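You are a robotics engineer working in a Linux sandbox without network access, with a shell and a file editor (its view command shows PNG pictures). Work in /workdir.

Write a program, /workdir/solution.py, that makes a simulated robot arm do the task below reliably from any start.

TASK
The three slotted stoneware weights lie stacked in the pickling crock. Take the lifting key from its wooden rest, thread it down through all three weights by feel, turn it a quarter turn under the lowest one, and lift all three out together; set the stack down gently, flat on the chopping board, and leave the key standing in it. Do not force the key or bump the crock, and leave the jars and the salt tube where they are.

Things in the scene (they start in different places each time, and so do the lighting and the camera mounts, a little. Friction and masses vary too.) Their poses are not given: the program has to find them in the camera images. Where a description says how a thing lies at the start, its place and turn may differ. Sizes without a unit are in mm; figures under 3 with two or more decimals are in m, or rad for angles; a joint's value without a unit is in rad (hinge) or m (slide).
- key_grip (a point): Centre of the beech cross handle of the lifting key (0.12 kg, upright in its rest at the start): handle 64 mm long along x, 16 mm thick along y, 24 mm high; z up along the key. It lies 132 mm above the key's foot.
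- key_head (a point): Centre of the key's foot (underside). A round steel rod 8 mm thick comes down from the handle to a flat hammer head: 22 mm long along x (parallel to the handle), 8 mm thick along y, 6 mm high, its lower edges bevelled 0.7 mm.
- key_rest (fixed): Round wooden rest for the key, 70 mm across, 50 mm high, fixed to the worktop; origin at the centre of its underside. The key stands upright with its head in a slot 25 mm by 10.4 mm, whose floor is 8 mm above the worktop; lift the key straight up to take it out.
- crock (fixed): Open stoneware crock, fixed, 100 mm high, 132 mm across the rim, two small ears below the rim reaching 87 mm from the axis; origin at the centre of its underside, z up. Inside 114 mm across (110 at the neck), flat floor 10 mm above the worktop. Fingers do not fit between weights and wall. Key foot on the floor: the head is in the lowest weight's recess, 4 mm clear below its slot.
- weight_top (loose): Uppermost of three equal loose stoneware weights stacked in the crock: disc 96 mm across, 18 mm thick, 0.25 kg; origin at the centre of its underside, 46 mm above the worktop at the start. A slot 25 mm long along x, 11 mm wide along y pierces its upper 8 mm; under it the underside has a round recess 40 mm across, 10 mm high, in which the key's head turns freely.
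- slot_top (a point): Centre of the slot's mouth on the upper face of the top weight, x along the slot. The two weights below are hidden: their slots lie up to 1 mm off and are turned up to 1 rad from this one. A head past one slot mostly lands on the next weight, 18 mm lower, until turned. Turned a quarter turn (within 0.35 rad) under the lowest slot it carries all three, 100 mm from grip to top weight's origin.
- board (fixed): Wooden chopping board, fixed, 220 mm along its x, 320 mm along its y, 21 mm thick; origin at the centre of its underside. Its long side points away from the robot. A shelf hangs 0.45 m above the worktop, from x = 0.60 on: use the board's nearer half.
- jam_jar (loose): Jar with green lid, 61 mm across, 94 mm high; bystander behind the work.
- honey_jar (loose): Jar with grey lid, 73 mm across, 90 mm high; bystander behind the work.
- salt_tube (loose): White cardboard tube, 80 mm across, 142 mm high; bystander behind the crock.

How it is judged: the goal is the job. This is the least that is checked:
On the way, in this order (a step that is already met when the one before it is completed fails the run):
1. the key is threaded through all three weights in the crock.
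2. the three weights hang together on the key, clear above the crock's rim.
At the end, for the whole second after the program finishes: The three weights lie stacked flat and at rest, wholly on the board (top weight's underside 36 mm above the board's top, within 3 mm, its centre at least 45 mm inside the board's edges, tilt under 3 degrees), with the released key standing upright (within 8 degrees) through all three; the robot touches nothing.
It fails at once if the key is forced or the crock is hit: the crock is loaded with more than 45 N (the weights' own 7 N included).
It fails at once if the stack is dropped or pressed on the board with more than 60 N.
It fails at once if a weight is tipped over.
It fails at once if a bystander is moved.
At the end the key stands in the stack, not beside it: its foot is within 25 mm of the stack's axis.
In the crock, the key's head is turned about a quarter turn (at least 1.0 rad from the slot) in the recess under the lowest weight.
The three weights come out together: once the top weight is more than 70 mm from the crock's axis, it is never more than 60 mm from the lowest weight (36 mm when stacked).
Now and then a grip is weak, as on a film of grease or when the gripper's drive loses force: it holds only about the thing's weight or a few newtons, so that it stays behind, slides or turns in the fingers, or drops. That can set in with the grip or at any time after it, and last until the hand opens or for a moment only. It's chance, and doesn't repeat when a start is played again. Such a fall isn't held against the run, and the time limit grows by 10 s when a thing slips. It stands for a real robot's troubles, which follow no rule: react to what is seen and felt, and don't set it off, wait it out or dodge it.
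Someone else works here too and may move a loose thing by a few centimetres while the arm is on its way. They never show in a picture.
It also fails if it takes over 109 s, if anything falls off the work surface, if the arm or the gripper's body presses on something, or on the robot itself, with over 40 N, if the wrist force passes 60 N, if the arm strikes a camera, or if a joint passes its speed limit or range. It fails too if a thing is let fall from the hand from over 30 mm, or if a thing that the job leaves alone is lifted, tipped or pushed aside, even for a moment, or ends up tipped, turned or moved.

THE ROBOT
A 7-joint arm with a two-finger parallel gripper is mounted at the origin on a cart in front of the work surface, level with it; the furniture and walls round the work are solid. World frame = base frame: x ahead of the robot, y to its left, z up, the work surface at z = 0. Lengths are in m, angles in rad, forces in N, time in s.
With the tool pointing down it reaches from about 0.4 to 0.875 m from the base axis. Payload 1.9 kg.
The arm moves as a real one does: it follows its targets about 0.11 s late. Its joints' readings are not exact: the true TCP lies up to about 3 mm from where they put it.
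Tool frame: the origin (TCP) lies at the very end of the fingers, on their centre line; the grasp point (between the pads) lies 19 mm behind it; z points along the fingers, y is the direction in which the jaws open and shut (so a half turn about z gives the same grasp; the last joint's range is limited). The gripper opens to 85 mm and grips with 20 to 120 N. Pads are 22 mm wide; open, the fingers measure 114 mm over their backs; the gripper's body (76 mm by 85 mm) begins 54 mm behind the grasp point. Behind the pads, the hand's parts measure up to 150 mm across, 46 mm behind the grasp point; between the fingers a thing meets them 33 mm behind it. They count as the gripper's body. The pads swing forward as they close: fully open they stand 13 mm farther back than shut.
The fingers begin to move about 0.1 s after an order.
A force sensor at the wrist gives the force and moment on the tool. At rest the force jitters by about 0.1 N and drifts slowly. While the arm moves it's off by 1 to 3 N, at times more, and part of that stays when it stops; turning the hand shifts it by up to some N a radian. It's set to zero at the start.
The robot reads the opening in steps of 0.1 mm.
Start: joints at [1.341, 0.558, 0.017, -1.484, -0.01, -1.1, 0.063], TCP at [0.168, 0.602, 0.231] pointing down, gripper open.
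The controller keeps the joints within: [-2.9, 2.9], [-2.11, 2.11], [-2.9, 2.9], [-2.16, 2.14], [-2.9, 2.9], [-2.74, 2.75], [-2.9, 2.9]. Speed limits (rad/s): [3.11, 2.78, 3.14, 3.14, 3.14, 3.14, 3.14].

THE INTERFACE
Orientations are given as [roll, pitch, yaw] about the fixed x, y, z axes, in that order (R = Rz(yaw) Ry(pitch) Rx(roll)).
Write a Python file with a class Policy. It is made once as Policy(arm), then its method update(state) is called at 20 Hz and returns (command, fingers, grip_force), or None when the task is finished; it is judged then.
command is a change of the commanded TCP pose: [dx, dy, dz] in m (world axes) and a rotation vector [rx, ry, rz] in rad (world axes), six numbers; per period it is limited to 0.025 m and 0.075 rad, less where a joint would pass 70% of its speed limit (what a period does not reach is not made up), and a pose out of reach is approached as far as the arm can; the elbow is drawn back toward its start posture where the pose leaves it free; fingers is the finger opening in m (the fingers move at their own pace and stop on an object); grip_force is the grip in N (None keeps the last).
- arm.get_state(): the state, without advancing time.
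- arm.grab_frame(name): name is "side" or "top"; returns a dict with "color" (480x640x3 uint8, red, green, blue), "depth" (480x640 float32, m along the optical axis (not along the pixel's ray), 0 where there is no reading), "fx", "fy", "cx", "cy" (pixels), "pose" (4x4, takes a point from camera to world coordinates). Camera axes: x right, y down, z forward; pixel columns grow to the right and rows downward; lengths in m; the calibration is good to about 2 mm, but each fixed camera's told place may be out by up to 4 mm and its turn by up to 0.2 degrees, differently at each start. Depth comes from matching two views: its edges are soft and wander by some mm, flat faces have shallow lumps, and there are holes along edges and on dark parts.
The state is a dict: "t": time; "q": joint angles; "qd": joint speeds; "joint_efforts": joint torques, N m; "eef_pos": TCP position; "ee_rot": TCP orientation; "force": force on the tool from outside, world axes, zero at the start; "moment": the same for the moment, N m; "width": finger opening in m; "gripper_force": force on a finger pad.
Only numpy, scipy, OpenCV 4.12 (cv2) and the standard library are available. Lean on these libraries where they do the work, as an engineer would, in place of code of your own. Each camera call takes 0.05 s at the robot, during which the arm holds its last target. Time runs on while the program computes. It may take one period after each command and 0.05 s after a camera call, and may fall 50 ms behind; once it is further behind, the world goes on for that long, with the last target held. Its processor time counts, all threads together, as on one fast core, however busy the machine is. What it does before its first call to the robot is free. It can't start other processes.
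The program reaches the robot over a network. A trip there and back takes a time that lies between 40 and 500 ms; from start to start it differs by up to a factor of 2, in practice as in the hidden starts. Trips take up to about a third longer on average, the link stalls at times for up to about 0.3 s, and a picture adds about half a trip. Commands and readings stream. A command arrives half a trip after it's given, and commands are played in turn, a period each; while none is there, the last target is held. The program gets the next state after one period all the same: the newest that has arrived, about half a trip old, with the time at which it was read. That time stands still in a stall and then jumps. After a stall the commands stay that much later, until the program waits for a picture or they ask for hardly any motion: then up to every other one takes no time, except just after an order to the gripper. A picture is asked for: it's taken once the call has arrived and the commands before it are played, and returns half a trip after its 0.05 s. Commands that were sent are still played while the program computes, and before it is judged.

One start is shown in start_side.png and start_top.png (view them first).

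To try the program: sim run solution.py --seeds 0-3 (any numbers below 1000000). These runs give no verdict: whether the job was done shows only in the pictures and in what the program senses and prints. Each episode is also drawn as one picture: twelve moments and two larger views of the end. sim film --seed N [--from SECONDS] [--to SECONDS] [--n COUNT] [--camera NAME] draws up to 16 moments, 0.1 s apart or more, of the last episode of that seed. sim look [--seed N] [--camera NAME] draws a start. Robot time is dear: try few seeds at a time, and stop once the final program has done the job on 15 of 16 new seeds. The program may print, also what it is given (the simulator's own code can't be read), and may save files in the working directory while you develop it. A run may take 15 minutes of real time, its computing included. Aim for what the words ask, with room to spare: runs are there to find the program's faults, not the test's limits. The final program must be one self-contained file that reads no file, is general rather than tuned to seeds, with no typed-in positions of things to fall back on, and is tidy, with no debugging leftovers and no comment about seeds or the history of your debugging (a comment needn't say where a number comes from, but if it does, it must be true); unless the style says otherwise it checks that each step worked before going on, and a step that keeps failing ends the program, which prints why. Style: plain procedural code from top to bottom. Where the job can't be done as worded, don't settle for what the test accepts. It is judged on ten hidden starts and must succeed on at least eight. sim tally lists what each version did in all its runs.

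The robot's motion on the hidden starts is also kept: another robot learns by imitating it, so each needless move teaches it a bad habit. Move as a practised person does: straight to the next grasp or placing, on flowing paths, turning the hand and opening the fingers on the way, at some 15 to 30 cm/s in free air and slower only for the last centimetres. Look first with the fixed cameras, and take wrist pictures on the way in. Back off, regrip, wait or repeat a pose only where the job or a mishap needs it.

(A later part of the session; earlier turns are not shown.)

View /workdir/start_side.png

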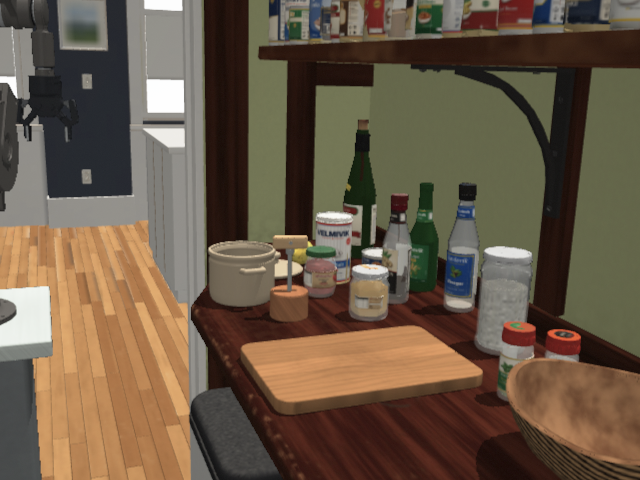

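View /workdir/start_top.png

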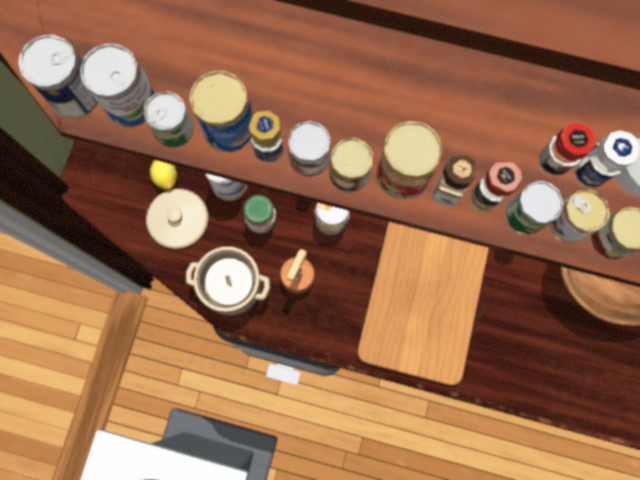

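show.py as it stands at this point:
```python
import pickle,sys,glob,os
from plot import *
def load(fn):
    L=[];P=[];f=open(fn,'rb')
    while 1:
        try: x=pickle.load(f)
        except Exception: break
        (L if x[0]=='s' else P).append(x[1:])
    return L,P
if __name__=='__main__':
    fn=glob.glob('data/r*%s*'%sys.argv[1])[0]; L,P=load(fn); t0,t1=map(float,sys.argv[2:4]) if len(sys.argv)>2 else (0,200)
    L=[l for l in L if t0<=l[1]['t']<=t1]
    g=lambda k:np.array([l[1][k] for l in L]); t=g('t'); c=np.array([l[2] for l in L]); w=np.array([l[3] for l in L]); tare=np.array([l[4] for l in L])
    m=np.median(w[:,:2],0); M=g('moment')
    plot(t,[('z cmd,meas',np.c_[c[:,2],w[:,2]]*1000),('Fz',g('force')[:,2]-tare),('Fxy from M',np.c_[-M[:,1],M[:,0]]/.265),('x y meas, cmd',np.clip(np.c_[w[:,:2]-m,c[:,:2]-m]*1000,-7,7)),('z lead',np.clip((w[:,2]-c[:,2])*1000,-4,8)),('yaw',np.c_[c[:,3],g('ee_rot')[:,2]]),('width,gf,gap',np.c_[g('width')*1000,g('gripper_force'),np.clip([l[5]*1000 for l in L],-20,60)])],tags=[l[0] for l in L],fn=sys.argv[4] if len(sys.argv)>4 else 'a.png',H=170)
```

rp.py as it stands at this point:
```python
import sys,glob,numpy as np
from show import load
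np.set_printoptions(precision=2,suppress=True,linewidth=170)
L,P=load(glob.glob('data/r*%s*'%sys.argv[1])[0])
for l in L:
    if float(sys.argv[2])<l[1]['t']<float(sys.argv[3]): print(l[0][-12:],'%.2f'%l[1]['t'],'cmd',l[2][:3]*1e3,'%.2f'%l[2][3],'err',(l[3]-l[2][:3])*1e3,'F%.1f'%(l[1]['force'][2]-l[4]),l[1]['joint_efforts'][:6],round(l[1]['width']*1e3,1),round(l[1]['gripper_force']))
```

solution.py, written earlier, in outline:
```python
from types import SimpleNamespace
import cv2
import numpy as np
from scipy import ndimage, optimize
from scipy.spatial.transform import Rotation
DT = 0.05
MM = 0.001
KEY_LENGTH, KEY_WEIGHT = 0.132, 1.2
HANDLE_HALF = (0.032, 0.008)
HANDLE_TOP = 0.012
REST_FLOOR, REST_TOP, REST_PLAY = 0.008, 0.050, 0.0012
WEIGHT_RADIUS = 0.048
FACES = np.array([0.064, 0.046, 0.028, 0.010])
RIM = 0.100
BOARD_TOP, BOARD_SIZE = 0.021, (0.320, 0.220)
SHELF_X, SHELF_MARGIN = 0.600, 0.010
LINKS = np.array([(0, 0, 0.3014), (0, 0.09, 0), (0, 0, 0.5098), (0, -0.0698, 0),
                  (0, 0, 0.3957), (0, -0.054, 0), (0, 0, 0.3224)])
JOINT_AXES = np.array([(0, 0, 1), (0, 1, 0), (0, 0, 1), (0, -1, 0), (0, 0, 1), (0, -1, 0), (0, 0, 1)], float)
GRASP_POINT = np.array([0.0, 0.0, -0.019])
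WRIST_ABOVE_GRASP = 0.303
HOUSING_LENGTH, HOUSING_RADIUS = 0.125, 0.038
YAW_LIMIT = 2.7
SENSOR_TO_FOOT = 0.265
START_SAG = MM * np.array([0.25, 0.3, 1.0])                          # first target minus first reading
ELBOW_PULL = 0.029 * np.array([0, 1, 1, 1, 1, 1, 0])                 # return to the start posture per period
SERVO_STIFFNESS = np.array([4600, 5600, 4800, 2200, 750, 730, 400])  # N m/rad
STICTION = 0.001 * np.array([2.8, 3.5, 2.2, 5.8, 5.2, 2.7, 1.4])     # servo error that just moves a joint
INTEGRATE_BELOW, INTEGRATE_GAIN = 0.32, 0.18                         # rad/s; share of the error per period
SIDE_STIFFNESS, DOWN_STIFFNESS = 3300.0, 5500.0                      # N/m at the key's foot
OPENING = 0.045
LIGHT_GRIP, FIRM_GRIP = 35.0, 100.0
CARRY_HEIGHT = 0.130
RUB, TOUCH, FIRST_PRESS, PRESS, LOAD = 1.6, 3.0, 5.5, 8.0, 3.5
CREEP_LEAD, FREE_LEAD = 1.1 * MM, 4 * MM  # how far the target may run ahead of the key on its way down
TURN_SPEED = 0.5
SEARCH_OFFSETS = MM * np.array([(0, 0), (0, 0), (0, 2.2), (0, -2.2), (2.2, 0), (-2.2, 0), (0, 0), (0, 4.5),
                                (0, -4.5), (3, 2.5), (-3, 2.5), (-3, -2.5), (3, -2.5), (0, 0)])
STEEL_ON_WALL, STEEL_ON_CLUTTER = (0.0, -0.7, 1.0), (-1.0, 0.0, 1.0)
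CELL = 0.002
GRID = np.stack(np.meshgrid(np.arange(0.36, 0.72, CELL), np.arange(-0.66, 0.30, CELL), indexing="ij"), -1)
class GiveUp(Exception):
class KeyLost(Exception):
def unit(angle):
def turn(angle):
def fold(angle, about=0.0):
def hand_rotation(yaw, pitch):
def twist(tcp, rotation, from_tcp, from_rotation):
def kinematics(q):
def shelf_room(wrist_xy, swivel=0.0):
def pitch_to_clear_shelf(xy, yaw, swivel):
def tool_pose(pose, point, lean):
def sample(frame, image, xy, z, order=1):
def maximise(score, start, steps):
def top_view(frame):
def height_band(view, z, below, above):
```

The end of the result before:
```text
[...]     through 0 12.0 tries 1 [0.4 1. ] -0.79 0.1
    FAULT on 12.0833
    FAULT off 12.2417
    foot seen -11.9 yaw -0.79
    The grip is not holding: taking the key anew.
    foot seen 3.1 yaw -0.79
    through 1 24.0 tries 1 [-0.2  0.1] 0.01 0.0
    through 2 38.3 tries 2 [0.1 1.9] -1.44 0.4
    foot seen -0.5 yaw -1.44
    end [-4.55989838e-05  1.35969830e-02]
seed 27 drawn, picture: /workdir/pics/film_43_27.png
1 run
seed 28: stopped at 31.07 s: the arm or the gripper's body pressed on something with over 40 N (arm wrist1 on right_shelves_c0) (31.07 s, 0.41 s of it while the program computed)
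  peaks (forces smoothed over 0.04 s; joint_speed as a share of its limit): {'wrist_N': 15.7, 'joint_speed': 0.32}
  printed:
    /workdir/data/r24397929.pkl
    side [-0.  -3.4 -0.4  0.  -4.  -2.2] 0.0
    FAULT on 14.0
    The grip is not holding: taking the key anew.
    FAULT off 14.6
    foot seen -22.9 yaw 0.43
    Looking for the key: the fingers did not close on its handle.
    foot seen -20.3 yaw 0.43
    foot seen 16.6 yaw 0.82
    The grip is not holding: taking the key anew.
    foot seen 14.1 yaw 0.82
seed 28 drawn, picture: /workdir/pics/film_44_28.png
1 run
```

```bash
cd /workdir && python3 show.py 24254538 5 60; python3 show.py 24334227 9 42 b.png;  python3 show.py 24397929 12 42 c.png; sim film --seed 28 --from 14 --to 31 --n 16
```

View /workdir/a.png

View /workdir/b.png

View /workdir/c.png

View /workdir/pics/film_44_28.png

```text
picture: /workdir/pics/part_2_28.png
```

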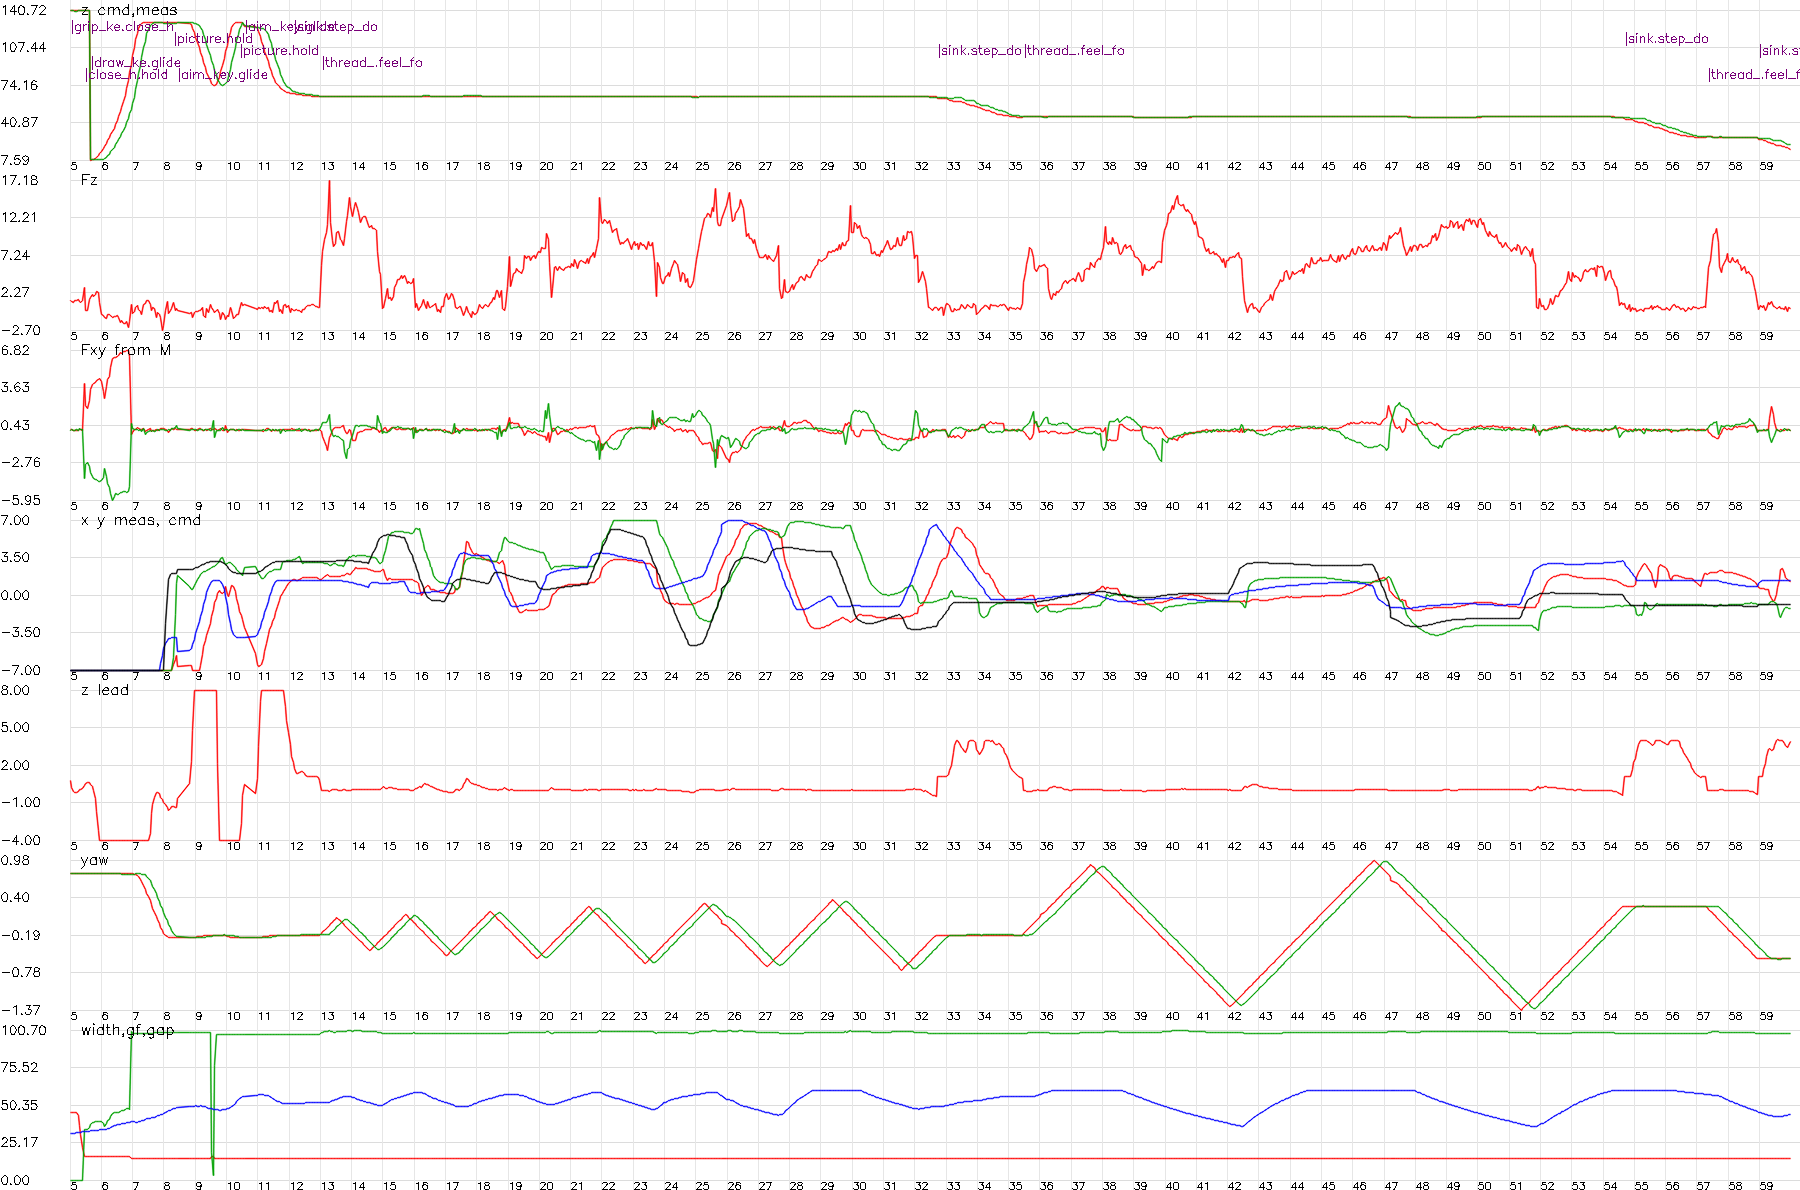

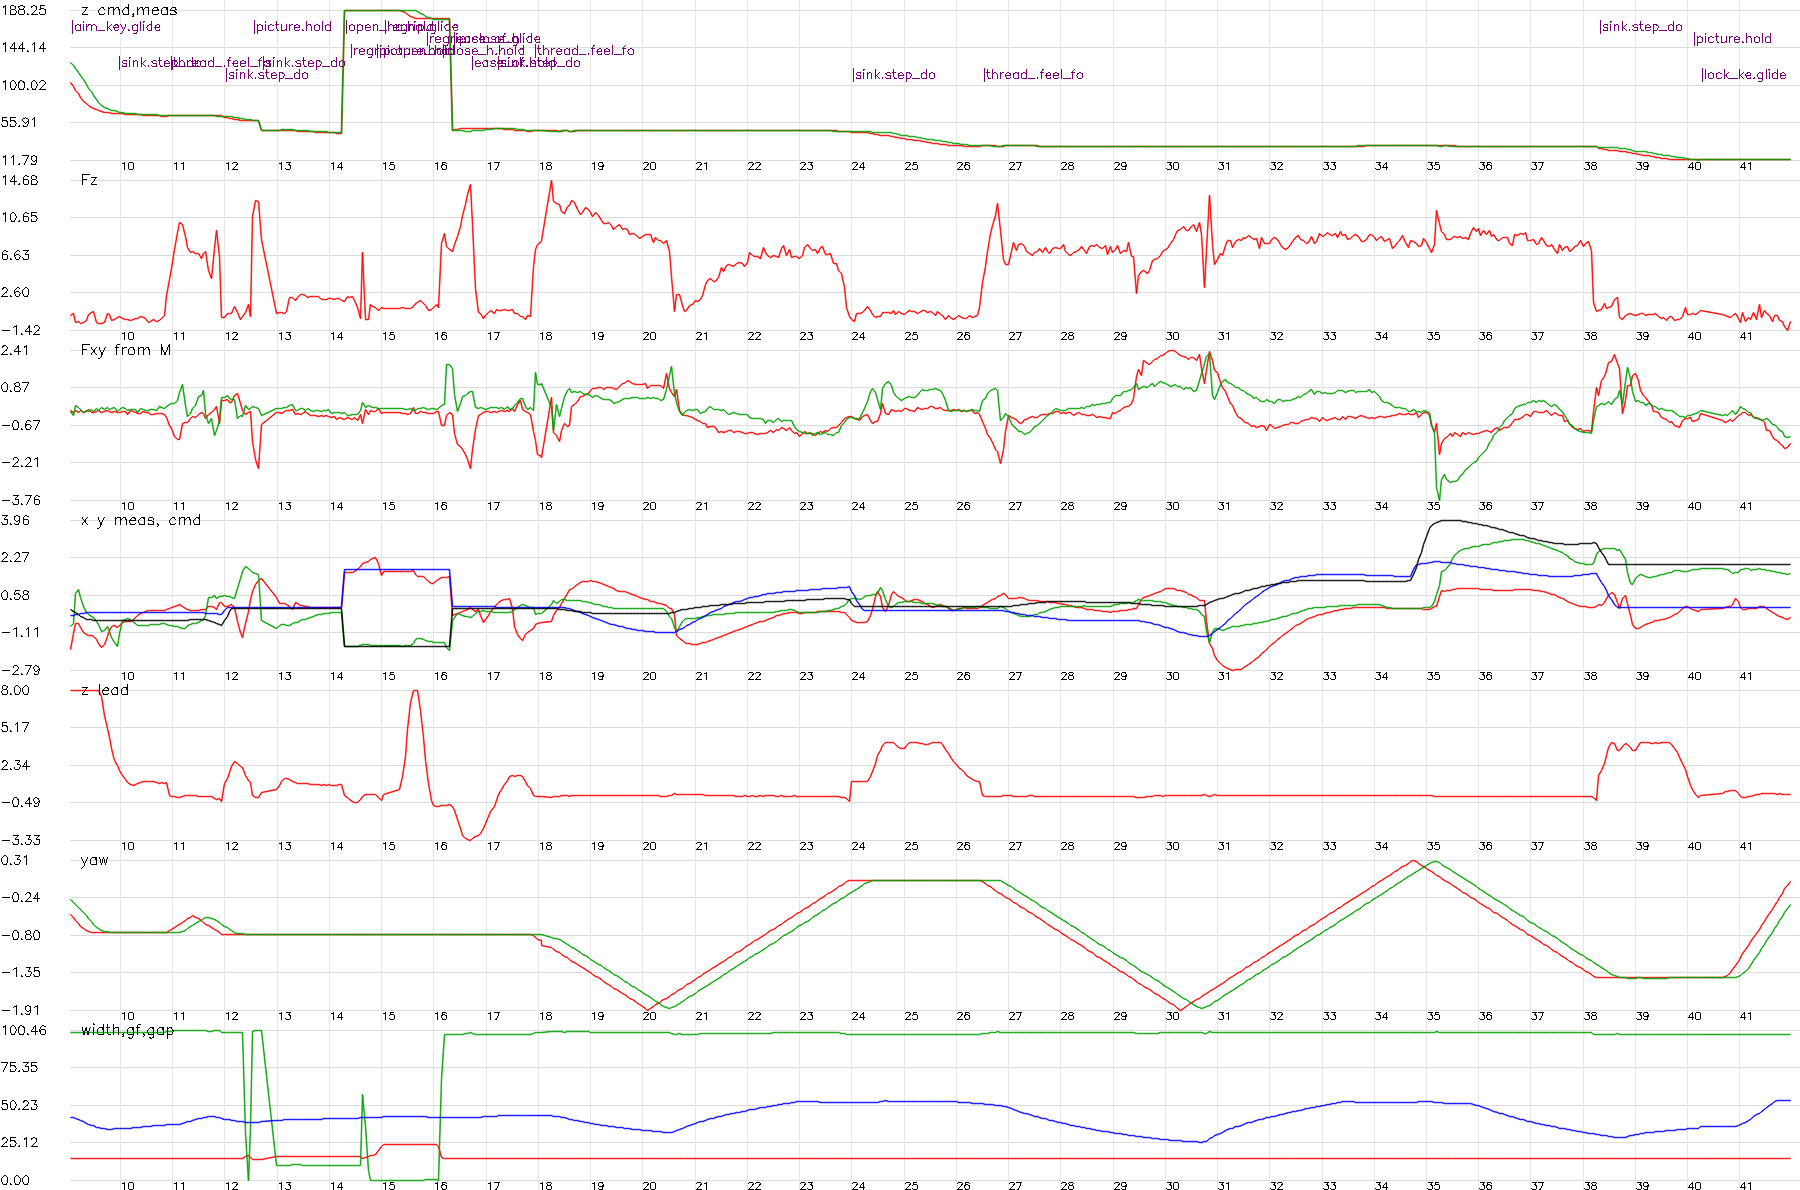

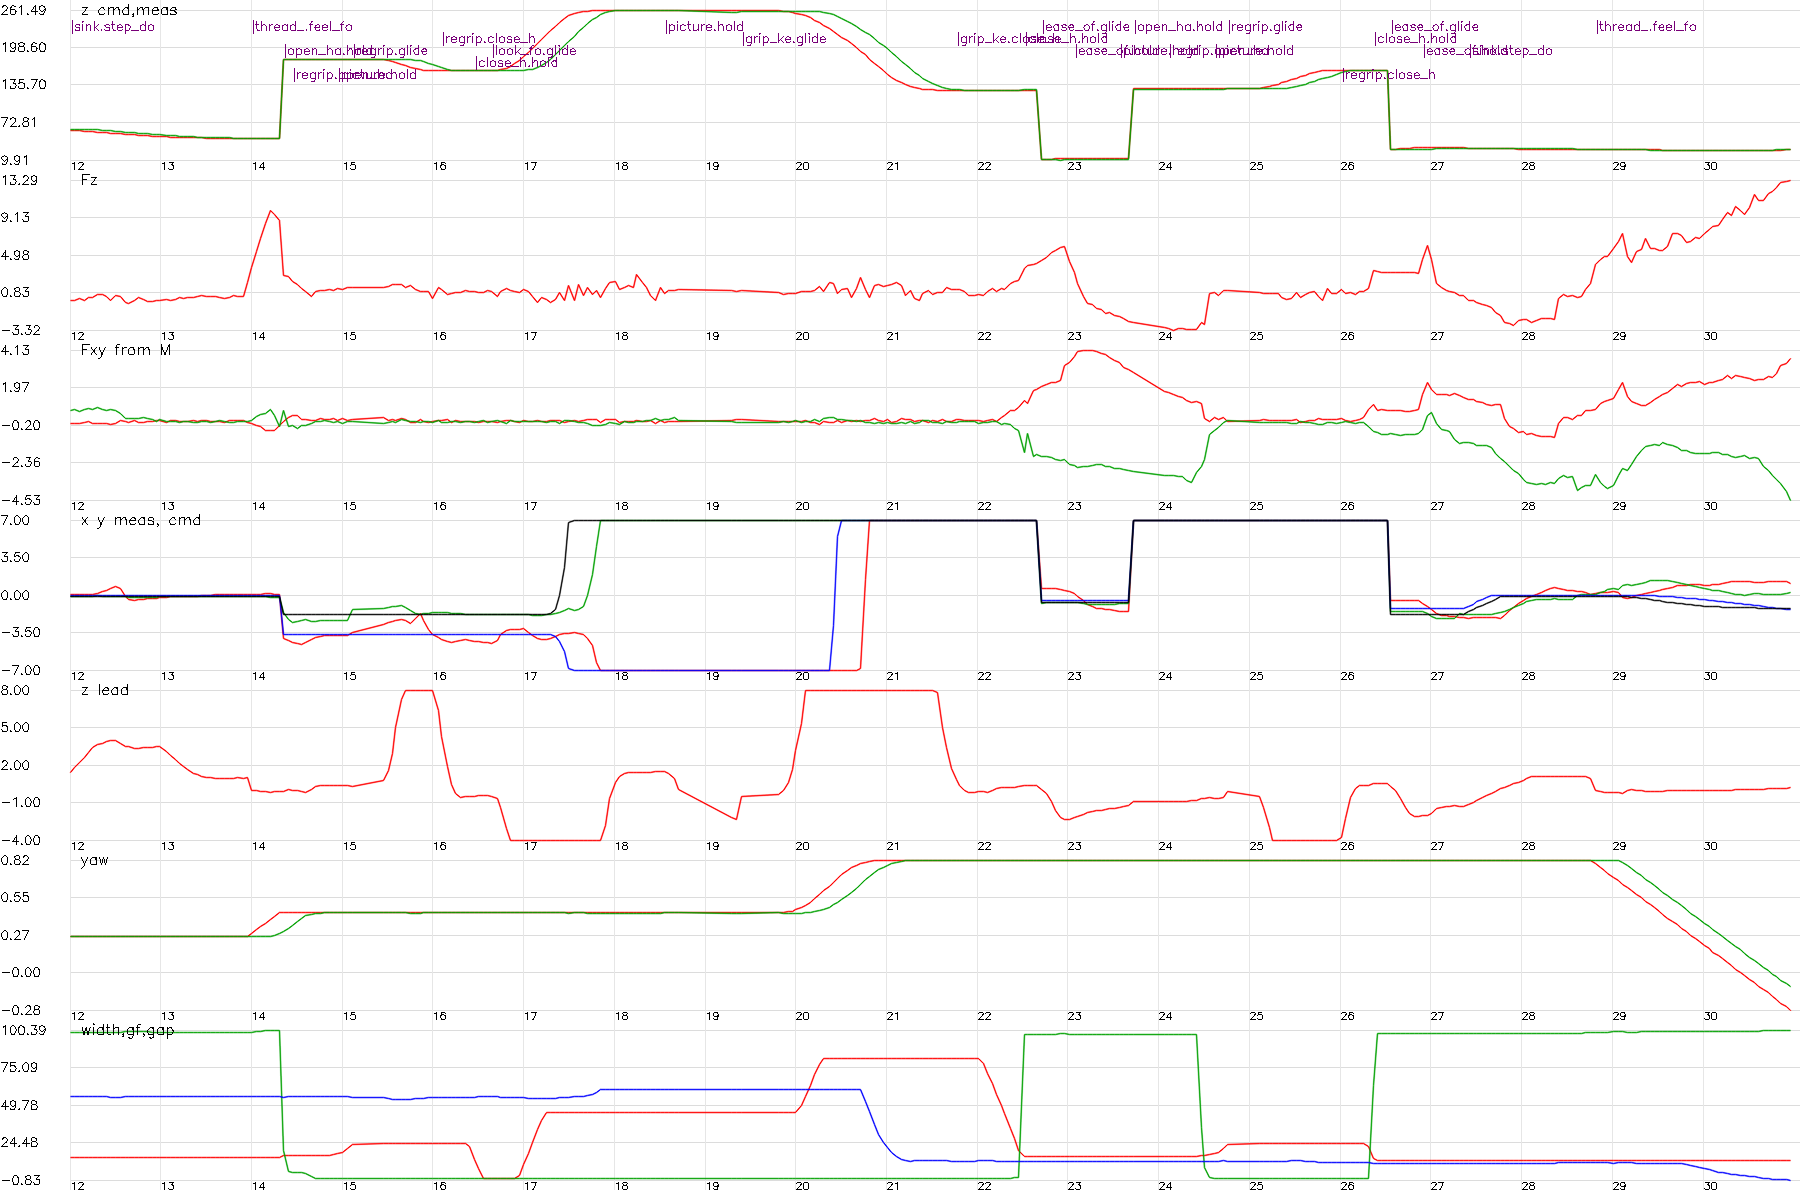

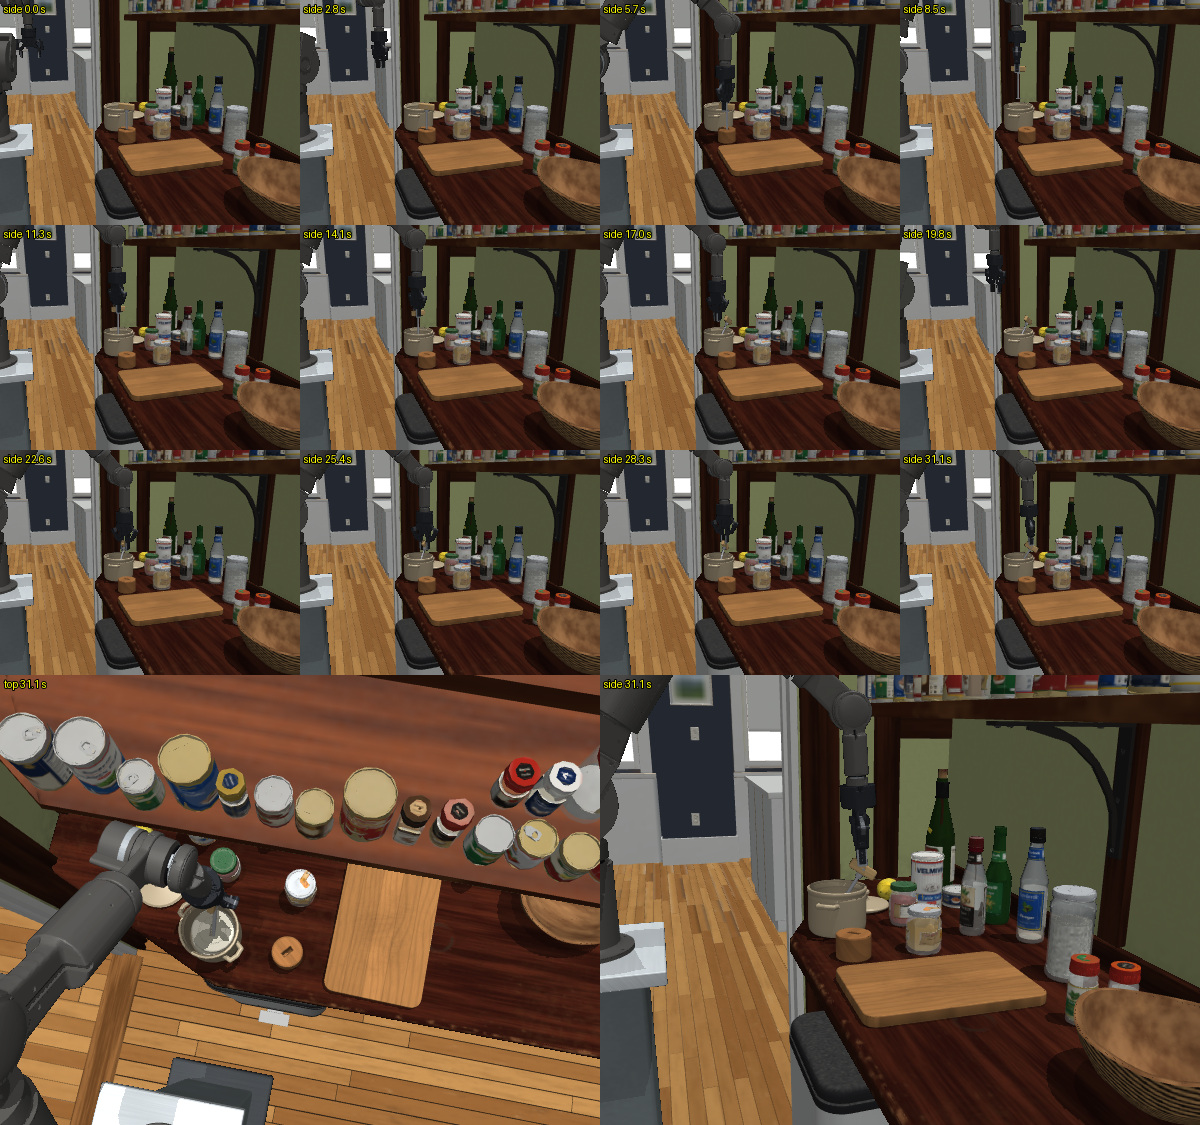

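```bash
cd /workdir && python3 rp.py 24334227 14.2 14.9 | cut -c1-60,110-; cat > t6.py <<'E'
from solution import *
from show import load
import glob,os
for fn in sorted(glob.glob('data/r[0-9]*'),key=os.path.getmtime)[-27:]:
    L,P=load(fn)
    D=[l for l in L if l[0].startswith('draw')]
    S=[l for l in L if 'sink' in l[0] and .012<l[3][2]<.026]
    if not D or not S or any('look' in l[0] or 'regrip' in l[0] for l in L if l[1]['t']<S[0][1]['t']): continue
    v=top_view(P[0][1]); h,yaw=find_handle(v,REST_FLOOR,'grey'); c,w,sy=find_crock(v)
    ac=unit(yaw+np.pi/2); m0=[l for l in L if 'close' in l[0]][0][1]['moment']
    F=np.array([np.array([-(l[1]['moment']-m0)[1],(l[1]['moment']-m0)[0]])@ac/.265 for l in D]); W=np.array([l[3] for l in D]); p=(W[:,:2]-h)@ac*1000
    cmd=(np.array([l[2][:2] for l in D])-h)@ac*1000
    true=np.median([l[3][:2] for l in S],0)-w
    aim=[l for l in L if 'aim_key.glide' in l[0]][-1][2][:2]-w
    idx=[0]+[np.argmax(W[:,2]>z) for z in (.013,.02,.028,.036,.043)]
    f=unit(across_view(P[1][1]['pose'][:2,3],w))
    print(fn[6:14],'yaw %.2f pit %.2f'%(yaw,D[0][2][4]),'true %.1f aim %.1f | view d %.1f'%(true@ac*1000,aim@ac*1000,(true-aim)@f*1000),'cmd %.1f'%cmd[idx[2]],' '.join('%5.1f/%5.1fN'%(p[i],F[i]) for i in idx))
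E
python3 t6.py
```

```text
sink.step_do 14.23 cmd [507.69 -45.27  43.1 ] -0.79 err [ 0.  -4.76   2.08] 15.8 10
open_ha.hold 14.29 cmd [509.4  -46.98 188.12] -0.79 err [-0.  -4.86   2.13] 15.8 10
open_ha.hold 14.34 cmd [509.4  -46.98 188.12] -0.79 err [-0.  -4.71   2.15] 15.8 10
grip.open_ha 14.38 cmd [509.4  -46.98 188.12] -0.79 err [-0.  -4.77   2.04] 15.8 10
grip.open_ha 14.44 cmd [509.4  -46.98 188.12] -0.79 err [-0.  -4.69   2.07] 15.8 10
grip.open_ha 14.48 cmd [509.4  -46.98 188.12] -0.79 err [-0.  -4.8    1.44] 15.8 10
grip.open_ha 14.54 cmd [509.4  -46.98 188.12] -0.79 err [-0.  -4.73  -0.43] 15.8 10
grip.open_ha 14.59 cmd [509.4  -46.98 188.12] -0.79 err [ 0.7  -4.86  -0.94] 15.8 10
grip.open_ha 14.64 cmd [509.4  -46.98 188.12] -0.79 err [ 0.  -4.78  -1.  ] 14.6 57
grip.open_ha 14.68 cmd [509.4  -46.98 188.12] -0.79 err [0.3-4.9   -1.09] 15.2 36
grip.open_ha 14.74 cmd [509.4  -46.98 188.12] -0.79 err [0.3-4.96  -0.55] 15.9 6
grip.open_ha 14.79 cmd [509.4  -46.98 188.12] -0.79 err [0.44.83  -0.15] 16.3 0
grip.open_ha 14.83 cmd [509.4  -46.98 188.12] -0.79 err [0.54.85   0.36] 16.7 0
picture.hold 14.88 cmd [509.4  -46.98 188.12] -0.79 err [0.54.8    0.7 ] 17.4 0
22668452 yaw -0.10 pit 0.14 true -3.4 aim -3.1 | view d 0.2 cmd -0.3  -0.9/ -3.8N  -0.2/ -4.7N  -0.2/ -4.9N  -0.4/ -4.7N  -0.5/ -4.7N  -0.4/ -5.1N
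22668451 yaw -0.74 pit 0.00 true -0.7 aim -0.0 | view d -0.4 cmd 0.0   0.1/  0.3N  -0.4/  0.4N  -0.1/  0.1N   0.1/ -0.0N   0.1/ -0.1N   0.0/ -0.1N
22669196 yaw -0.12 pit 0.00 true 0.3 aim 0.1 | view d -0.2 cmd -0.0  -0.1/  0.1N   0.4/  0.1N  -0.1/  0.0N  -0.1/  0.0N  -0.0/ -0.0N  -0.0/  0.1N
22756926 yaw 0.62 pit 0.00 true -2.5 aim -2.5 | view d -0.1 cmd -0.4  -0.7/ -3.9N   0.6/ -7.7N   1.4/ -9.1N   1.8/ -9.5N   2.2/ -9.9N   2.3/-10.0N
22756778 yaw 0.47 pit 0.06 true -1.8 aim -1.5 | view d -0.1 cmd -0.0  -0.2/ -0.0N   0.2/ -1.1N   0.1/ -1.1N  -0.0/ -1.5N   0.1/ -1.4N  -0.1/ -0.8N
22756653 yaw 0.25 pit 0.00 true 0.3 aim 0.2 | view d 0.2 cmd -0.0  -0.1/ -0.0N   0.5/ -0.0N  -0.1/ -0.1N  -0.1/ -0.1N   0.1/ -0.1N   0.2/  0.0N
22812847 yaw -0.01 pit 0.00 true -0.2 aim -0.0 | view d -0.5 cmd 0.0  -0.1/ -0.1N   0.2/ -0.4N   0.0/  0.0N   0.0/ -0.0N   0.0/ -0.1N   0.0/ -0.0N
22810567 yaw 0.11 pit 0.00 true -1.6 aim -1.3 | view d -0.5 cmd 0.0  -0.1/  0.4N   0.3/ -1.1N  -0.3/ -0.1N  -0.8/ -0.0N  -1.1/  0.0N  -1.3/ -0.0N
22756760 yaw 0.53 pit 0.00 true -1.5 aim -1.2 | view d -0.1 cmd -0.0  -0.1/ -0.2N   0.4/ -1.3N   0.1/ -0.2N  -0.0/ -0.1N   0.1/ -0.1N   0.1/ -0.1N
22852172 yaw -0.27 pit 0.11 true -4.8 aim -4.1 | view d 0.2 cmd -0.9  -1.2/ -5.5N  -1.4/ -5.1N  -1.3/ -5.3N  -1.4/ -4.7N  -1.5/ -4.4N  -1.4/ -4.4N
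23262326 yaw 0.25 pit 0.13 true -3.7 aim -3.6 | view d -0.3 cmd -0.4  -1.0/ -3.7N  -0.4/ -5.1N  -0.8/ -4.8N  -1.1/ -4.8N  -1.4/ -4.5N  -0.2/ -6.8N
23262200 yaw -0.38 pit 0.00 true 2.2 aim 2.1 | view d -0.3 cmd 0.1   0.5/  2.7N   0.2/  3.5N   0.1/  3.2N   0.0/  2.8N  -0.0/  2.8N  -0.0/  2.8N
23262238 yaw -0.41 pit 0.00 true 0.3 aim -0.0 | view d 0.2 cmd 0.0  -0.0/  0.1N  -0.1/  0.1N  -0.0/ -0.0N   0.0/  0.0N  -0.1/  0.1N  -0.3/ -0.0N
23581770 yaw -0.41 pit 0.00 true 0.2 aim -0.0 | view d 0.2 cmd -0.0  -0.0/  0.1N  -0.1/  0.2N  -0.0/  0.1N   0.0/  0.1N  -0.1/  0.1N  -0.3/  0.0N
23582028 yaw 0.80 pit 0.41 true -3.5 aim -3.3 | view d 0.2 cmd -0.1  -0.9/ -3.1N  -0.9/ -3.1N  -0.2/ -4.9N  -1.2/ -4.0N  -1.3/ -4.1N   0.6/ -6.8N
23828241 yaw -0.10 pit 0.23 true -4.0 aim -3.5 | view d -0.9 cmd -0.3  -1.0/ -4.1N  -0.7/ -4.5N  -0.8/ -5.2N  -1.1/ -5.1N  -1.1/ -4.9N  -1.1/ -4.8N
23879797 yaw 0.53 pit 0.08 true -0.1 aim -0.3 | view d -0.4 cmd -0.0  -0.1/ -0.0N   0.4/  0.1N  -0.1/  0.1N  -0.7/ -0.0N  -0.1/ -0.3N   0.5/ -1.0N
24023955 yaw -0.42 pit 0.00 true -3.3 aim -2.4 | view d -0.7 cmd -0.2  -0.7/ -3.2N  -0.3/ -3.9N  -0.1/ -3.9N   0.0/ -3.6N   0.0/ -3.2N  -0.0/ -3.1N
24075647 yaw -0.01 pit 0.23 true -0.1 aim -0.1 | view d -0.2 cmd -0.0  -0.1/ -0.1N  -0.1/  0.1N   0.0/ -0.0N   0.0/ -0.2N  -0.2/ -0.1N   0.2/ -0.2N
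24254538 yaw 0.77 pit 0.00 true -6.0 aim -3.0 | view d 0.9 cmd -0.7  -1.5/ -5.0N  -0.2/ -7.5N   0.6/ -8.1N   1.1/ -8.4N   1.7/ -8.4N   1.8/ -8.4N
```

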